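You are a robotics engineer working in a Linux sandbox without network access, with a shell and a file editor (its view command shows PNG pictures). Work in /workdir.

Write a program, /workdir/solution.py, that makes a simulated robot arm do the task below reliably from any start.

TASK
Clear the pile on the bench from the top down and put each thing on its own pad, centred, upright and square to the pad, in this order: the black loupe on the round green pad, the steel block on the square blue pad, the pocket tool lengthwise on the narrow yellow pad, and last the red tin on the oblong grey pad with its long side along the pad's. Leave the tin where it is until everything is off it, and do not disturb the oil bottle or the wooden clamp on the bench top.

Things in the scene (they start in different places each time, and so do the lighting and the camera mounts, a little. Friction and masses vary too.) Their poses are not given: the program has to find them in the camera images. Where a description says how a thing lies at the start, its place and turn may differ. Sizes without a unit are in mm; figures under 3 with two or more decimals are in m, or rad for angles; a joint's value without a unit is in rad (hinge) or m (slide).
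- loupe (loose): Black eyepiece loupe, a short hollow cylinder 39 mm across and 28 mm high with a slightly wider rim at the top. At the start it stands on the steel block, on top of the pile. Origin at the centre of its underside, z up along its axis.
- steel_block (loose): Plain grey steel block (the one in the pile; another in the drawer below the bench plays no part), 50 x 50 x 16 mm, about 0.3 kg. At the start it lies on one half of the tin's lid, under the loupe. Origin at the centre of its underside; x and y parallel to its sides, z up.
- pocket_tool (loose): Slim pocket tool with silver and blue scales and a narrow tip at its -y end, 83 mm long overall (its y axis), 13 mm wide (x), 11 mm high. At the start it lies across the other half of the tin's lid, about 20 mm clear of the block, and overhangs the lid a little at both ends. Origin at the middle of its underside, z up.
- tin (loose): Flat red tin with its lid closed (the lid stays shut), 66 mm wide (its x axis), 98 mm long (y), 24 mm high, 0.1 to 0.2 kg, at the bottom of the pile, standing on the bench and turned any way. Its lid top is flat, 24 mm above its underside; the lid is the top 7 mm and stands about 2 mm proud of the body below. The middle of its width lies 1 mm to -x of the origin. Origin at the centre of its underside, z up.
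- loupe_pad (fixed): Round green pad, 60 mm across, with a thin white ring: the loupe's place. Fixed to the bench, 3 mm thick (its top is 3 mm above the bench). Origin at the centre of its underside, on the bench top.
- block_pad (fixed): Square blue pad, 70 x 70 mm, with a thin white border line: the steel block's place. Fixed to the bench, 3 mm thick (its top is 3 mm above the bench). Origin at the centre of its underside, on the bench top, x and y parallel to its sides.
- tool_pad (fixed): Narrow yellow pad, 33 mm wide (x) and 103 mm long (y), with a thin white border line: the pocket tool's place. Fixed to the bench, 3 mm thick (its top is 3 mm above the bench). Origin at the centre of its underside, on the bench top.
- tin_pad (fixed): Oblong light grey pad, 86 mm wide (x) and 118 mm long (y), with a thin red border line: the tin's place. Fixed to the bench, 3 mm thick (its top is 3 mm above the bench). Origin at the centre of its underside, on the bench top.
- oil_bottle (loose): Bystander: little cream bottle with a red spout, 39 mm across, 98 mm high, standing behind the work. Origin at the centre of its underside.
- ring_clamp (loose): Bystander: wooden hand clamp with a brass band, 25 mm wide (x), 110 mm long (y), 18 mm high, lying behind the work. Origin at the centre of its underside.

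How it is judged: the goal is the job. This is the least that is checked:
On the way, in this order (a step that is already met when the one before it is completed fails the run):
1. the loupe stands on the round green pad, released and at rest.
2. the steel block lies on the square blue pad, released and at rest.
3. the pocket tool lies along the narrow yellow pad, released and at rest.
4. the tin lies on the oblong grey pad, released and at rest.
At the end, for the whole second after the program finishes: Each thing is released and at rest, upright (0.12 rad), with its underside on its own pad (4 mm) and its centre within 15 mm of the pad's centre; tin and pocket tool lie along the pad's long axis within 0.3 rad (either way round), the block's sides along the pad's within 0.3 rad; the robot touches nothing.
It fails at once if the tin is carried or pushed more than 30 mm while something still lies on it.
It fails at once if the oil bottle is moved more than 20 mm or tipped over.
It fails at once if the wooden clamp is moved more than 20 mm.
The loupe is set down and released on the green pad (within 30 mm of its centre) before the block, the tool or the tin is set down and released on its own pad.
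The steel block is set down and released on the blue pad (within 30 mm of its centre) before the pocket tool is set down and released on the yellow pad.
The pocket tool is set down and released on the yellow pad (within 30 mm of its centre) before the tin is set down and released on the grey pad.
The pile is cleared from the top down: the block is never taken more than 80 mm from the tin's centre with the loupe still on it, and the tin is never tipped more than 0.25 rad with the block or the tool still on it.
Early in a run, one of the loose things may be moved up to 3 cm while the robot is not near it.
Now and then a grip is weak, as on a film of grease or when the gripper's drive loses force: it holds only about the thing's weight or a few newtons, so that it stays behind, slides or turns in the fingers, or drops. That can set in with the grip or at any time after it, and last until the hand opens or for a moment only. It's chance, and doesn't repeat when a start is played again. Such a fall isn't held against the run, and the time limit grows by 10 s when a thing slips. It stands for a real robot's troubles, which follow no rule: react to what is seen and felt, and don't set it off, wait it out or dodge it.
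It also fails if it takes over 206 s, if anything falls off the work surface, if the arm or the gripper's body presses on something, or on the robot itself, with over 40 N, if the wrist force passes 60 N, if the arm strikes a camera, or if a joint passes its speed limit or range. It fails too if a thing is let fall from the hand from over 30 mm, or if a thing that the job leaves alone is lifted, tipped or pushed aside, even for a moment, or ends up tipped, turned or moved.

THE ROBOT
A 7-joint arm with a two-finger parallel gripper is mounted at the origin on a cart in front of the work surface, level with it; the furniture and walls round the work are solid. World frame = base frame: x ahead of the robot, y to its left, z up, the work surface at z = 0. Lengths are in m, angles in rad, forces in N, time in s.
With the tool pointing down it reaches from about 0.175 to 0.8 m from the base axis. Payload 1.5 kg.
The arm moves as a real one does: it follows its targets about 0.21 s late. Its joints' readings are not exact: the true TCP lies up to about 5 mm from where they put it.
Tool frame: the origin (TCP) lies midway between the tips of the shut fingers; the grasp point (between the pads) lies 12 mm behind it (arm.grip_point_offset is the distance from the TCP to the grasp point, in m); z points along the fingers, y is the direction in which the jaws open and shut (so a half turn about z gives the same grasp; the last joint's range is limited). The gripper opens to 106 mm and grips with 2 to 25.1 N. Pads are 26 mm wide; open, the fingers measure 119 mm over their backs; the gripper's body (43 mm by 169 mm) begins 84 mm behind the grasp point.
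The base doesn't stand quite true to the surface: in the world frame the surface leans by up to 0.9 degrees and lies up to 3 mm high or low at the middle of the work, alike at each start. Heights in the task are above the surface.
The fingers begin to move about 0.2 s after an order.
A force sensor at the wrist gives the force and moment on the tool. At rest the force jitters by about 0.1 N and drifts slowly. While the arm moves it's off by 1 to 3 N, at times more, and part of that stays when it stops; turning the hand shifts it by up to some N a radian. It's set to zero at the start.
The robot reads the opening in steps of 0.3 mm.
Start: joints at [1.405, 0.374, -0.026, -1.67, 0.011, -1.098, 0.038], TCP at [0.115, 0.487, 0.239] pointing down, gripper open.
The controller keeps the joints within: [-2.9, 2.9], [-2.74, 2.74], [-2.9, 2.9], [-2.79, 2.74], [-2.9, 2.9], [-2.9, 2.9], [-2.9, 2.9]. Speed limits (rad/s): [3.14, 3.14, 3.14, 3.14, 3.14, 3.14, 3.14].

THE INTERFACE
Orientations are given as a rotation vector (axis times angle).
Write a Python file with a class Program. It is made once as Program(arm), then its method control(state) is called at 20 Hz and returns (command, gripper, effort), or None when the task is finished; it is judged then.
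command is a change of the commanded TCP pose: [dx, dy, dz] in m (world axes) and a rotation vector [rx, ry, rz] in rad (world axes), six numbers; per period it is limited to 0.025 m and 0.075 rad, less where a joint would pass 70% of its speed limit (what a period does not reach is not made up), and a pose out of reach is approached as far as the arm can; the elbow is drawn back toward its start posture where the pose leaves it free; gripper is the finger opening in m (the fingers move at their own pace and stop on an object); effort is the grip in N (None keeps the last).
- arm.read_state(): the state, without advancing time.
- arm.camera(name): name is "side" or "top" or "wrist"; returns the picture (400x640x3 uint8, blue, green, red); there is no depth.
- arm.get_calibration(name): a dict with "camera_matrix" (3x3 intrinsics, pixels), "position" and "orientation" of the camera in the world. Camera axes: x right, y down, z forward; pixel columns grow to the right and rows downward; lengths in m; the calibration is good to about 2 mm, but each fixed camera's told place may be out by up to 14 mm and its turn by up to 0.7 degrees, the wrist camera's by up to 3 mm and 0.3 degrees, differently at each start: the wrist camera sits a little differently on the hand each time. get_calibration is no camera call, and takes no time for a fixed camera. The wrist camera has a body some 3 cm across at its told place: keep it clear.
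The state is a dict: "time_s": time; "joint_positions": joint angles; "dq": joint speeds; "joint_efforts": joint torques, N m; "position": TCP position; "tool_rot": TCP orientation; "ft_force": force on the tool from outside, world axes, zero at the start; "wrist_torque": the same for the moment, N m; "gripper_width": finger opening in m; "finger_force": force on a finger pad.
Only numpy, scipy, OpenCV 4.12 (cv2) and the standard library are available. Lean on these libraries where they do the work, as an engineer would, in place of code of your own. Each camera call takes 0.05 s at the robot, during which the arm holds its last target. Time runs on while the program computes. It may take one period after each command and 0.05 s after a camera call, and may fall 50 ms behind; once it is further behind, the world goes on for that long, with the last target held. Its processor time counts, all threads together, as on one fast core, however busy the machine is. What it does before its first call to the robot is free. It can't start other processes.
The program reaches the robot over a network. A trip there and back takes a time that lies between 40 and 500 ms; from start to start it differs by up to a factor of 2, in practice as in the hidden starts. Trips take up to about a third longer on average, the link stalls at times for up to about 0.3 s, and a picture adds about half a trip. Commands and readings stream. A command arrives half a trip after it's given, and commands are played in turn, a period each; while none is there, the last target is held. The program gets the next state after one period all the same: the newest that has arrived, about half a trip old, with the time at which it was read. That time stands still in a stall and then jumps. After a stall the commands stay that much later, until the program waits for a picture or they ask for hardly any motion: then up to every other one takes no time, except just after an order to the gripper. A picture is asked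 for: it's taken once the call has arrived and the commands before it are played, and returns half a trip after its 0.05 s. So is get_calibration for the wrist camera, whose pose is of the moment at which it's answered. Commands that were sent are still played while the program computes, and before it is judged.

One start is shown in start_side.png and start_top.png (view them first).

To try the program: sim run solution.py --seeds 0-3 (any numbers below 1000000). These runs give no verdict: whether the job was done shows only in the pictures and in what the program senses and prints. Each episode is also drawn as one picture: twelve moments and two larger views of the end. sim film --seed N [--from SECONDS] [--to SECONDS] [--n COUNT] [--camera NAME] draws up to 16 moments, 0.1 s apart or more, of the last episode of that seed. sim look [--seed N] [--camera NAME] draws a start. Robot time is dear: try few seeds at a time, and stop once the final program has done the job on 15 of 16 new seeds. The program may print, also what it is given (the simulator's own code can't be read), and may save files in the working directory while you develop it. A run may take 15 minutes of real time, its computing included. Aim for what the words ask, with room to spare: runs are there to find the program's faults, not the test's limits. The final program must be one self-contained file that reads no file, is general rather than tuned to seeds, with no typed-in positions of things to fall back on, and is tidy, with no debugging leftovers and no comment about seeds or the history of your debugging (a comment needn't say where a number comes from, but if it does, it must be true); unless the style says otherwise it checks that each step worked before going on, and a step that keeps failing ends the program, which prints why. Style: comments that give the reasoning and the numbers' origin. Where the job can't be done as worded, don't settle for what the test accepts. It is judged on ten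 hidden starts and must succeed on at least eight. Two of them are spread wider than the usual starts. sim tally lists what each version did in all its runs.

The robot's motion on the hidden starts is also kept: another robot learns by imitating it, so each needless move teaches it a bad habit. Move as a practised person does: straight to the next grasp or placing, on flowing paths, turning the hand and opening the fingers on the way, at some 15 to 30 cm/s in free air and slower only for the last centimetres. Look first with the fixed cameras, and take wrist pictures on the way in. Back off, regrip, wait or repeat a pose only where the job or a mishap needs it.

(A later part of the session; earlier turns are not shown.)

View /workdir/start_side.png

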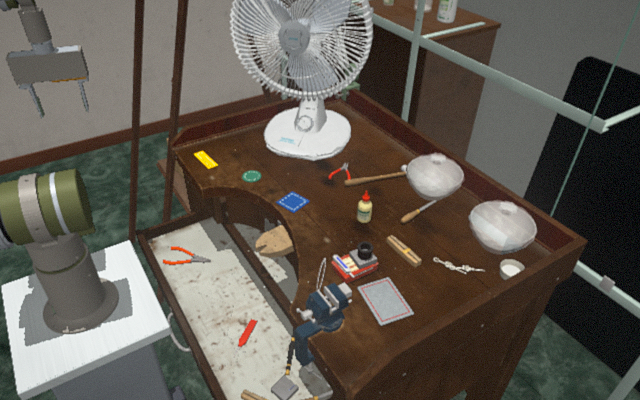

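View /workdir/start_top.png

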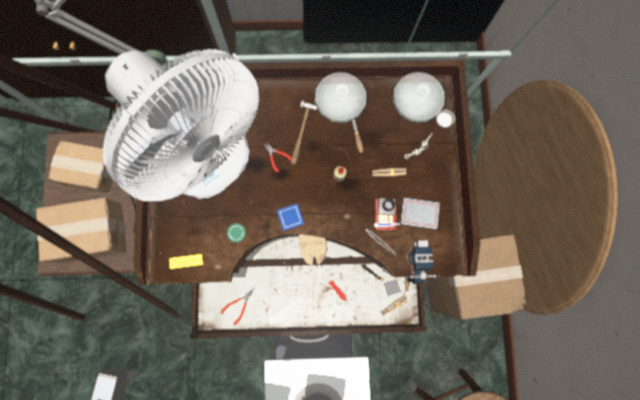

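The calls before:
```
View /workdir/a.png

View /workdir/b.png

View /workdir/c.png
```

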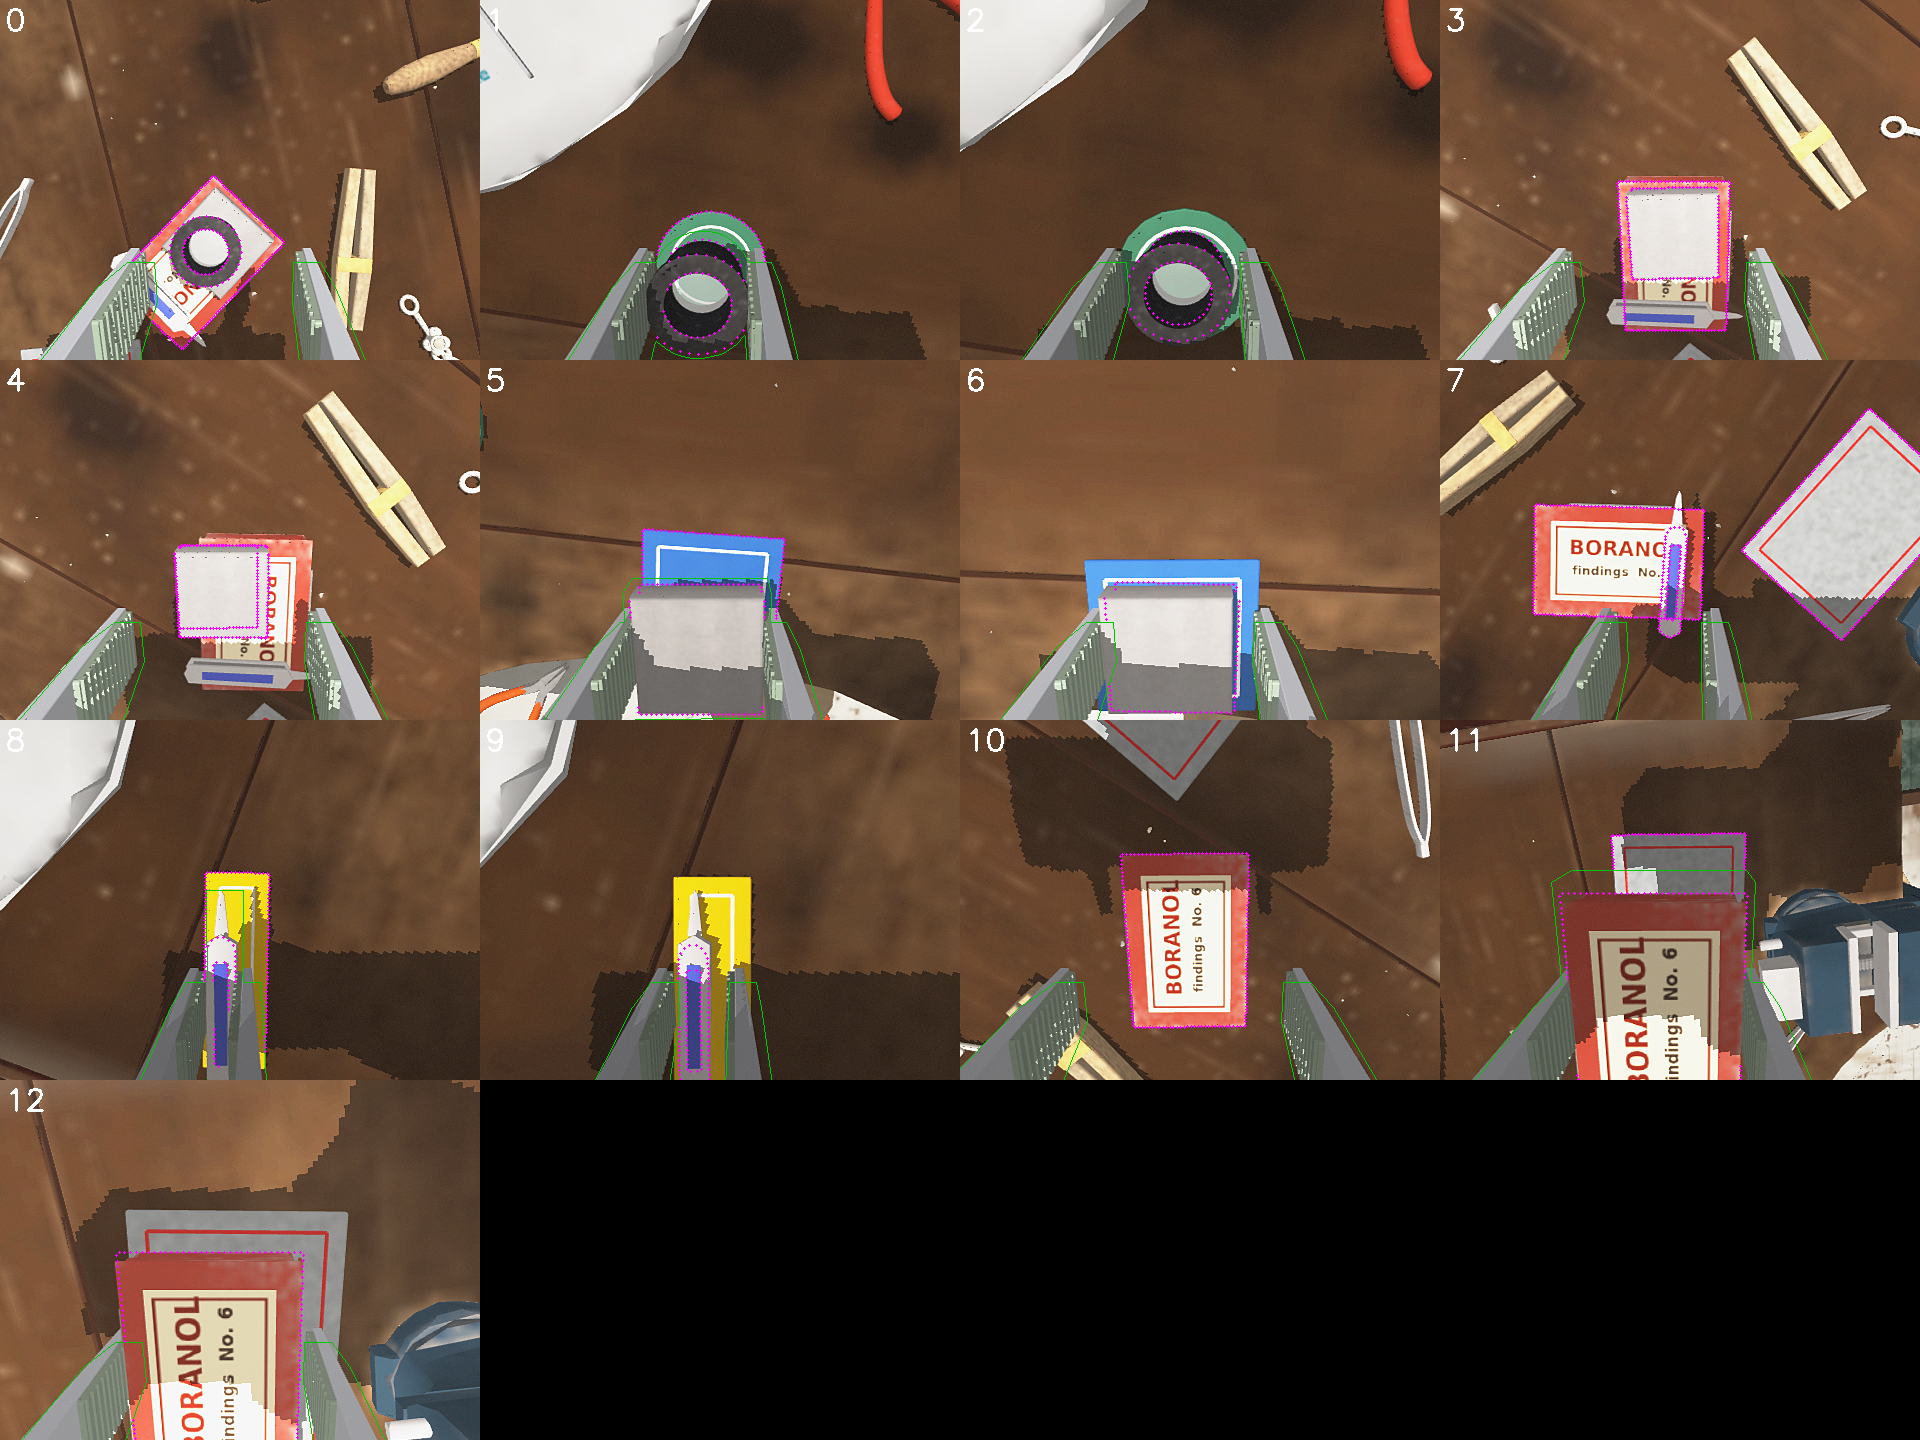

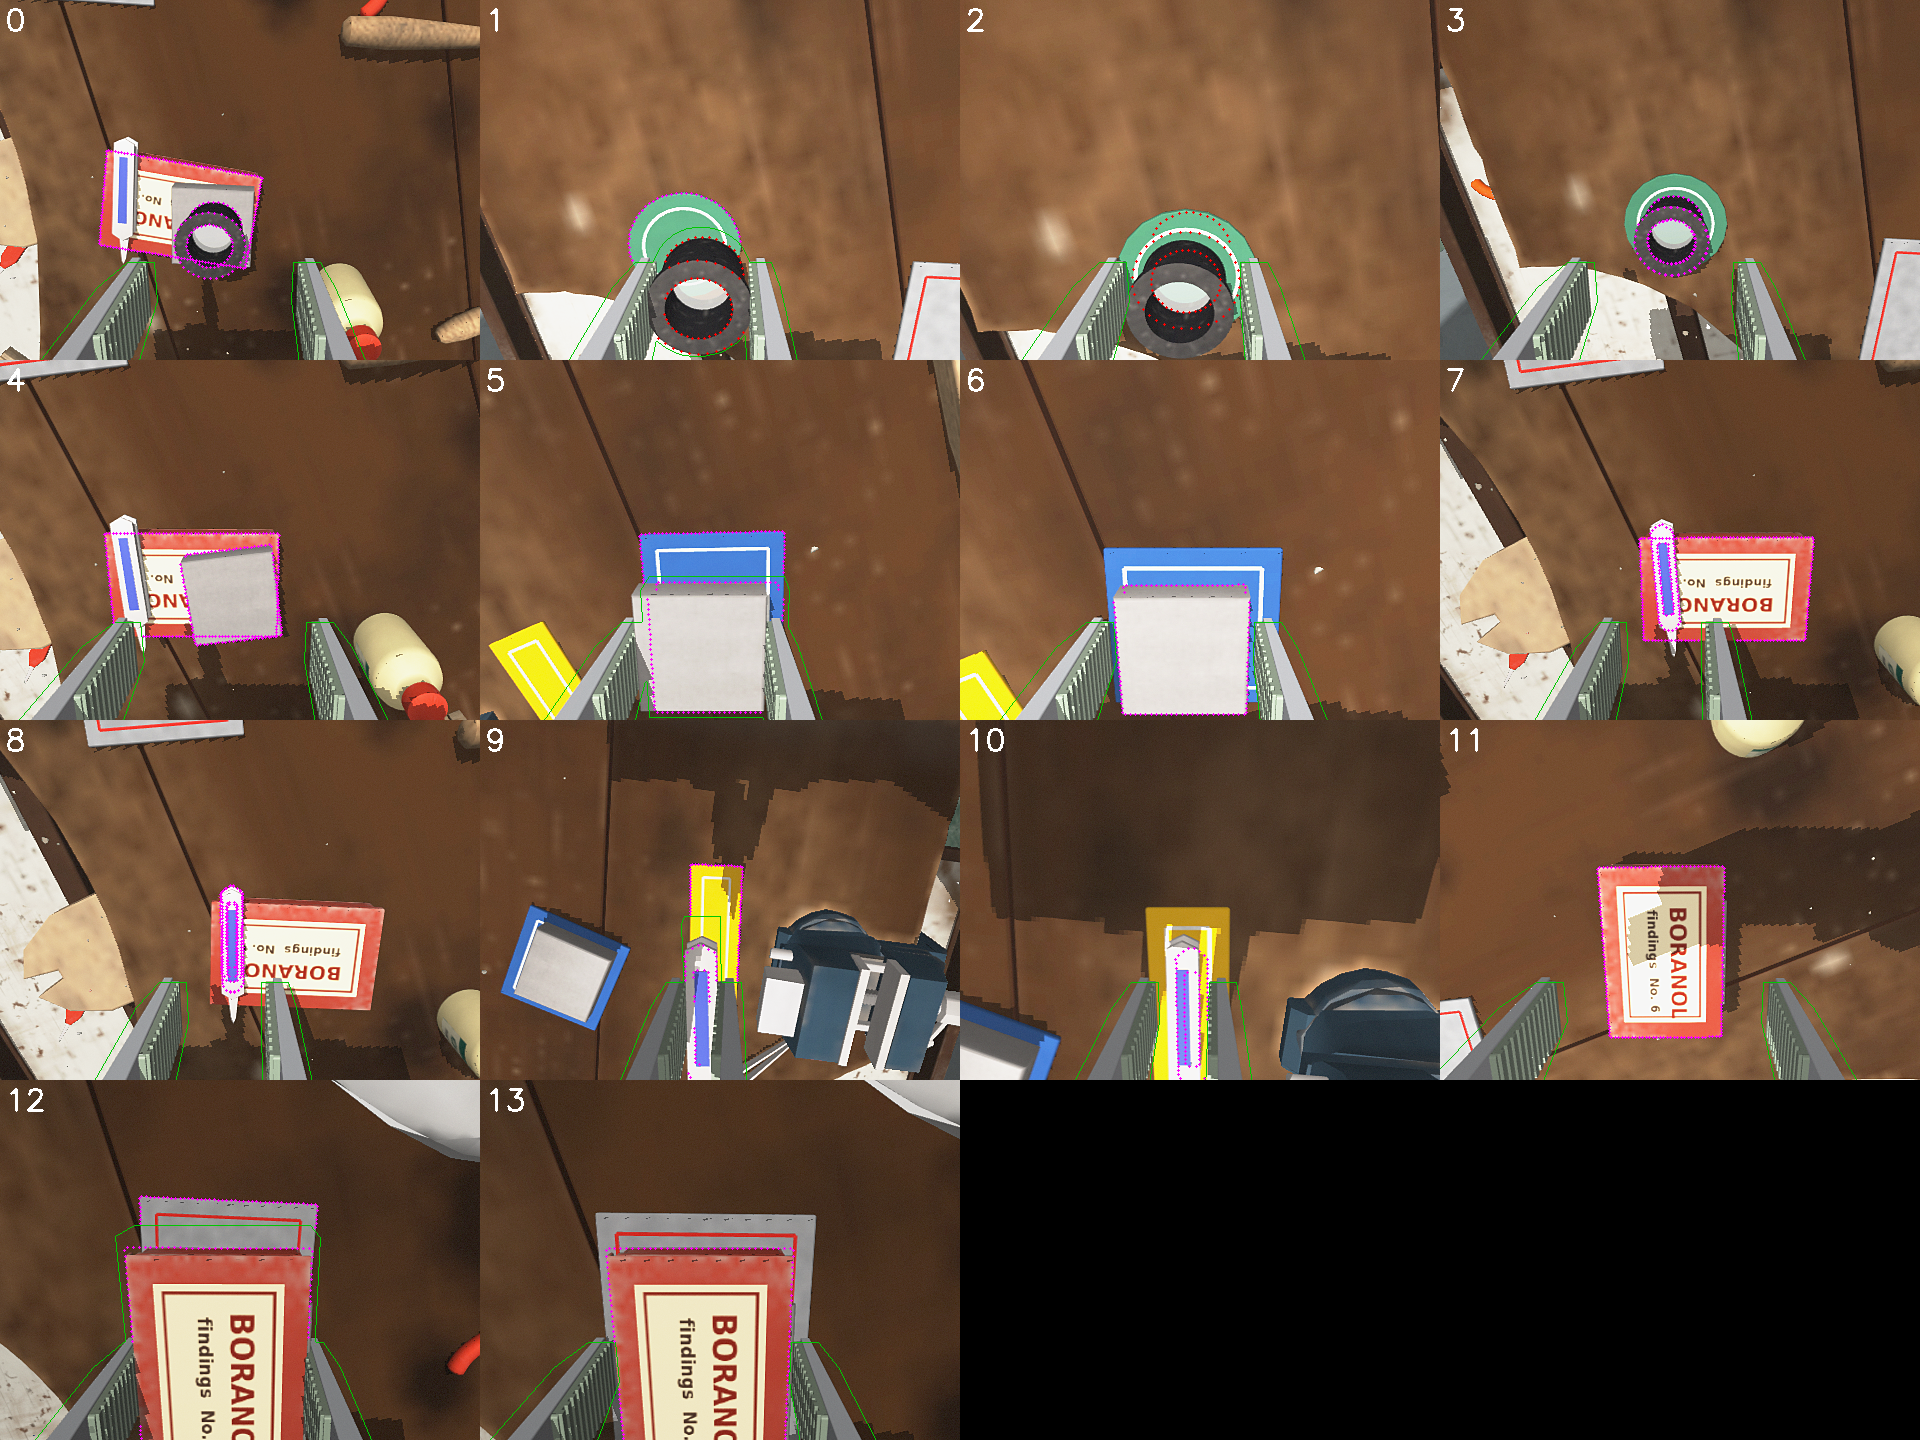

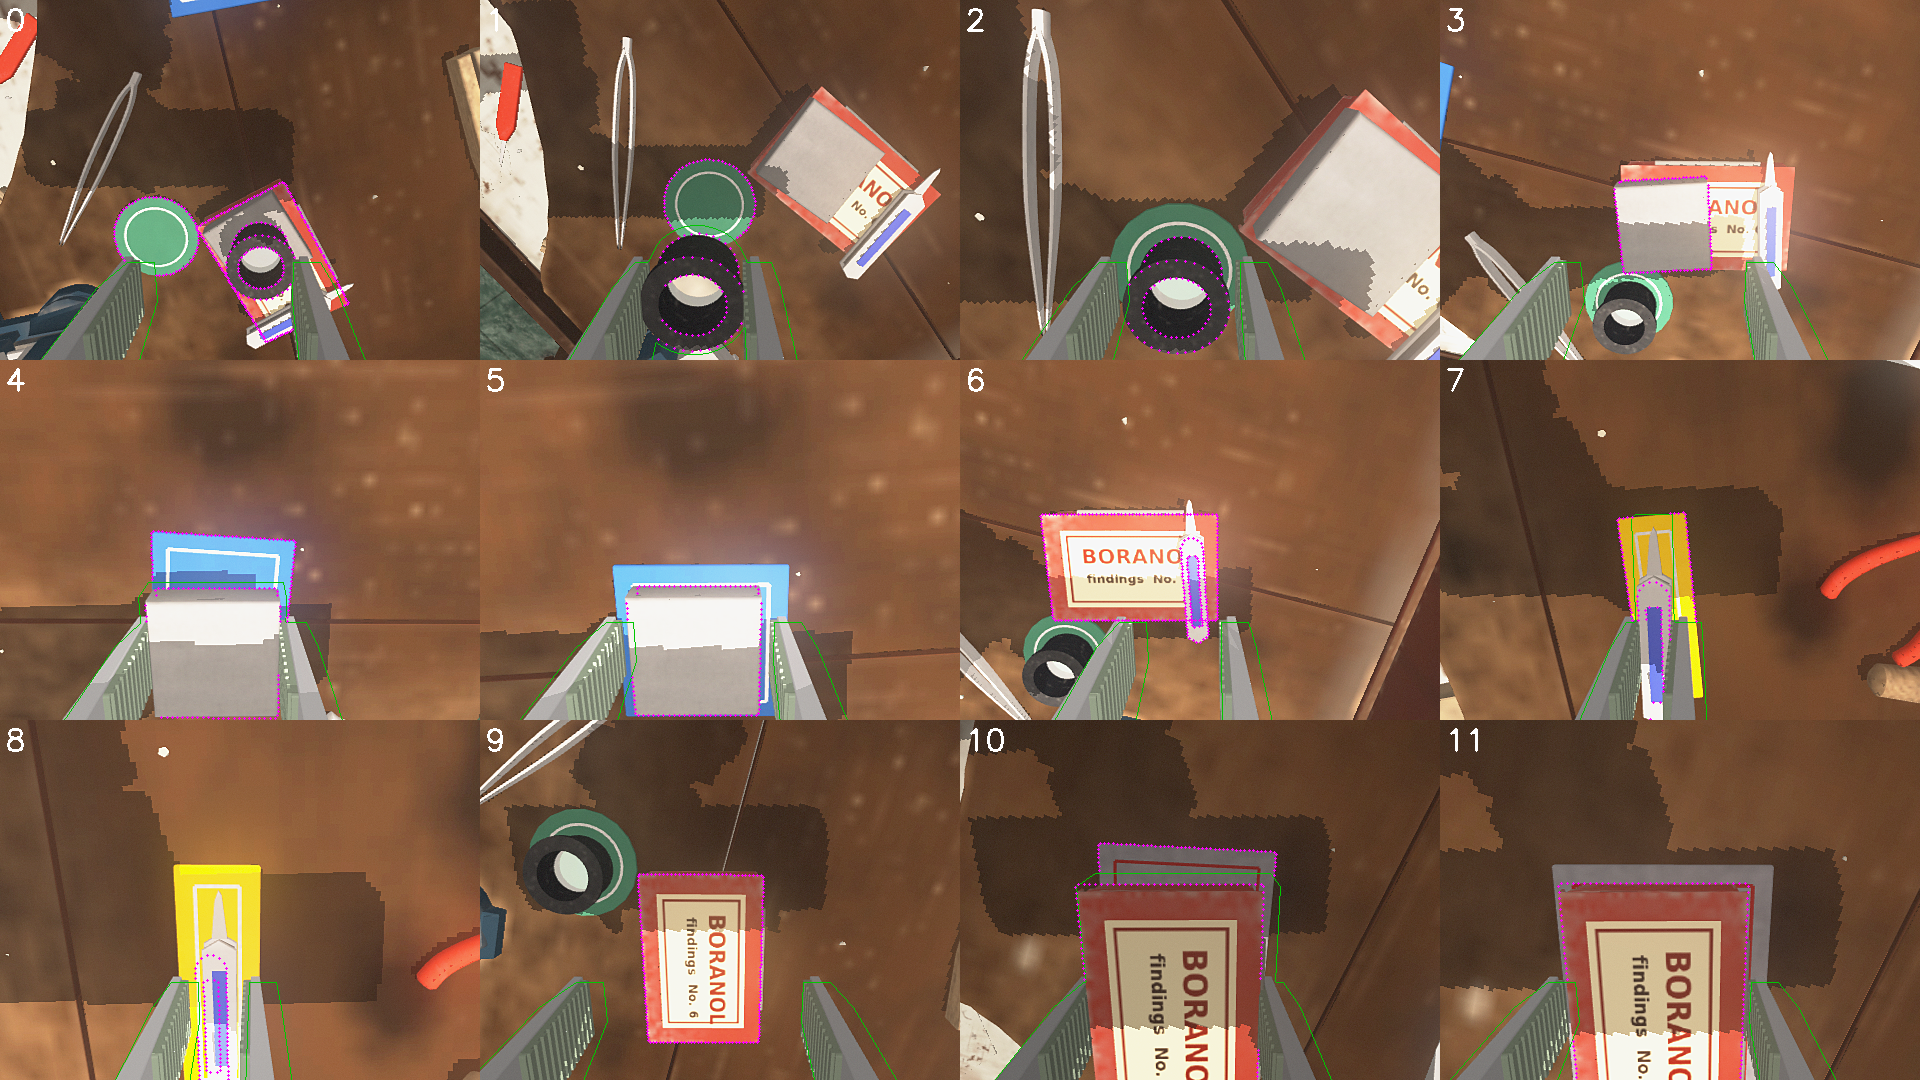

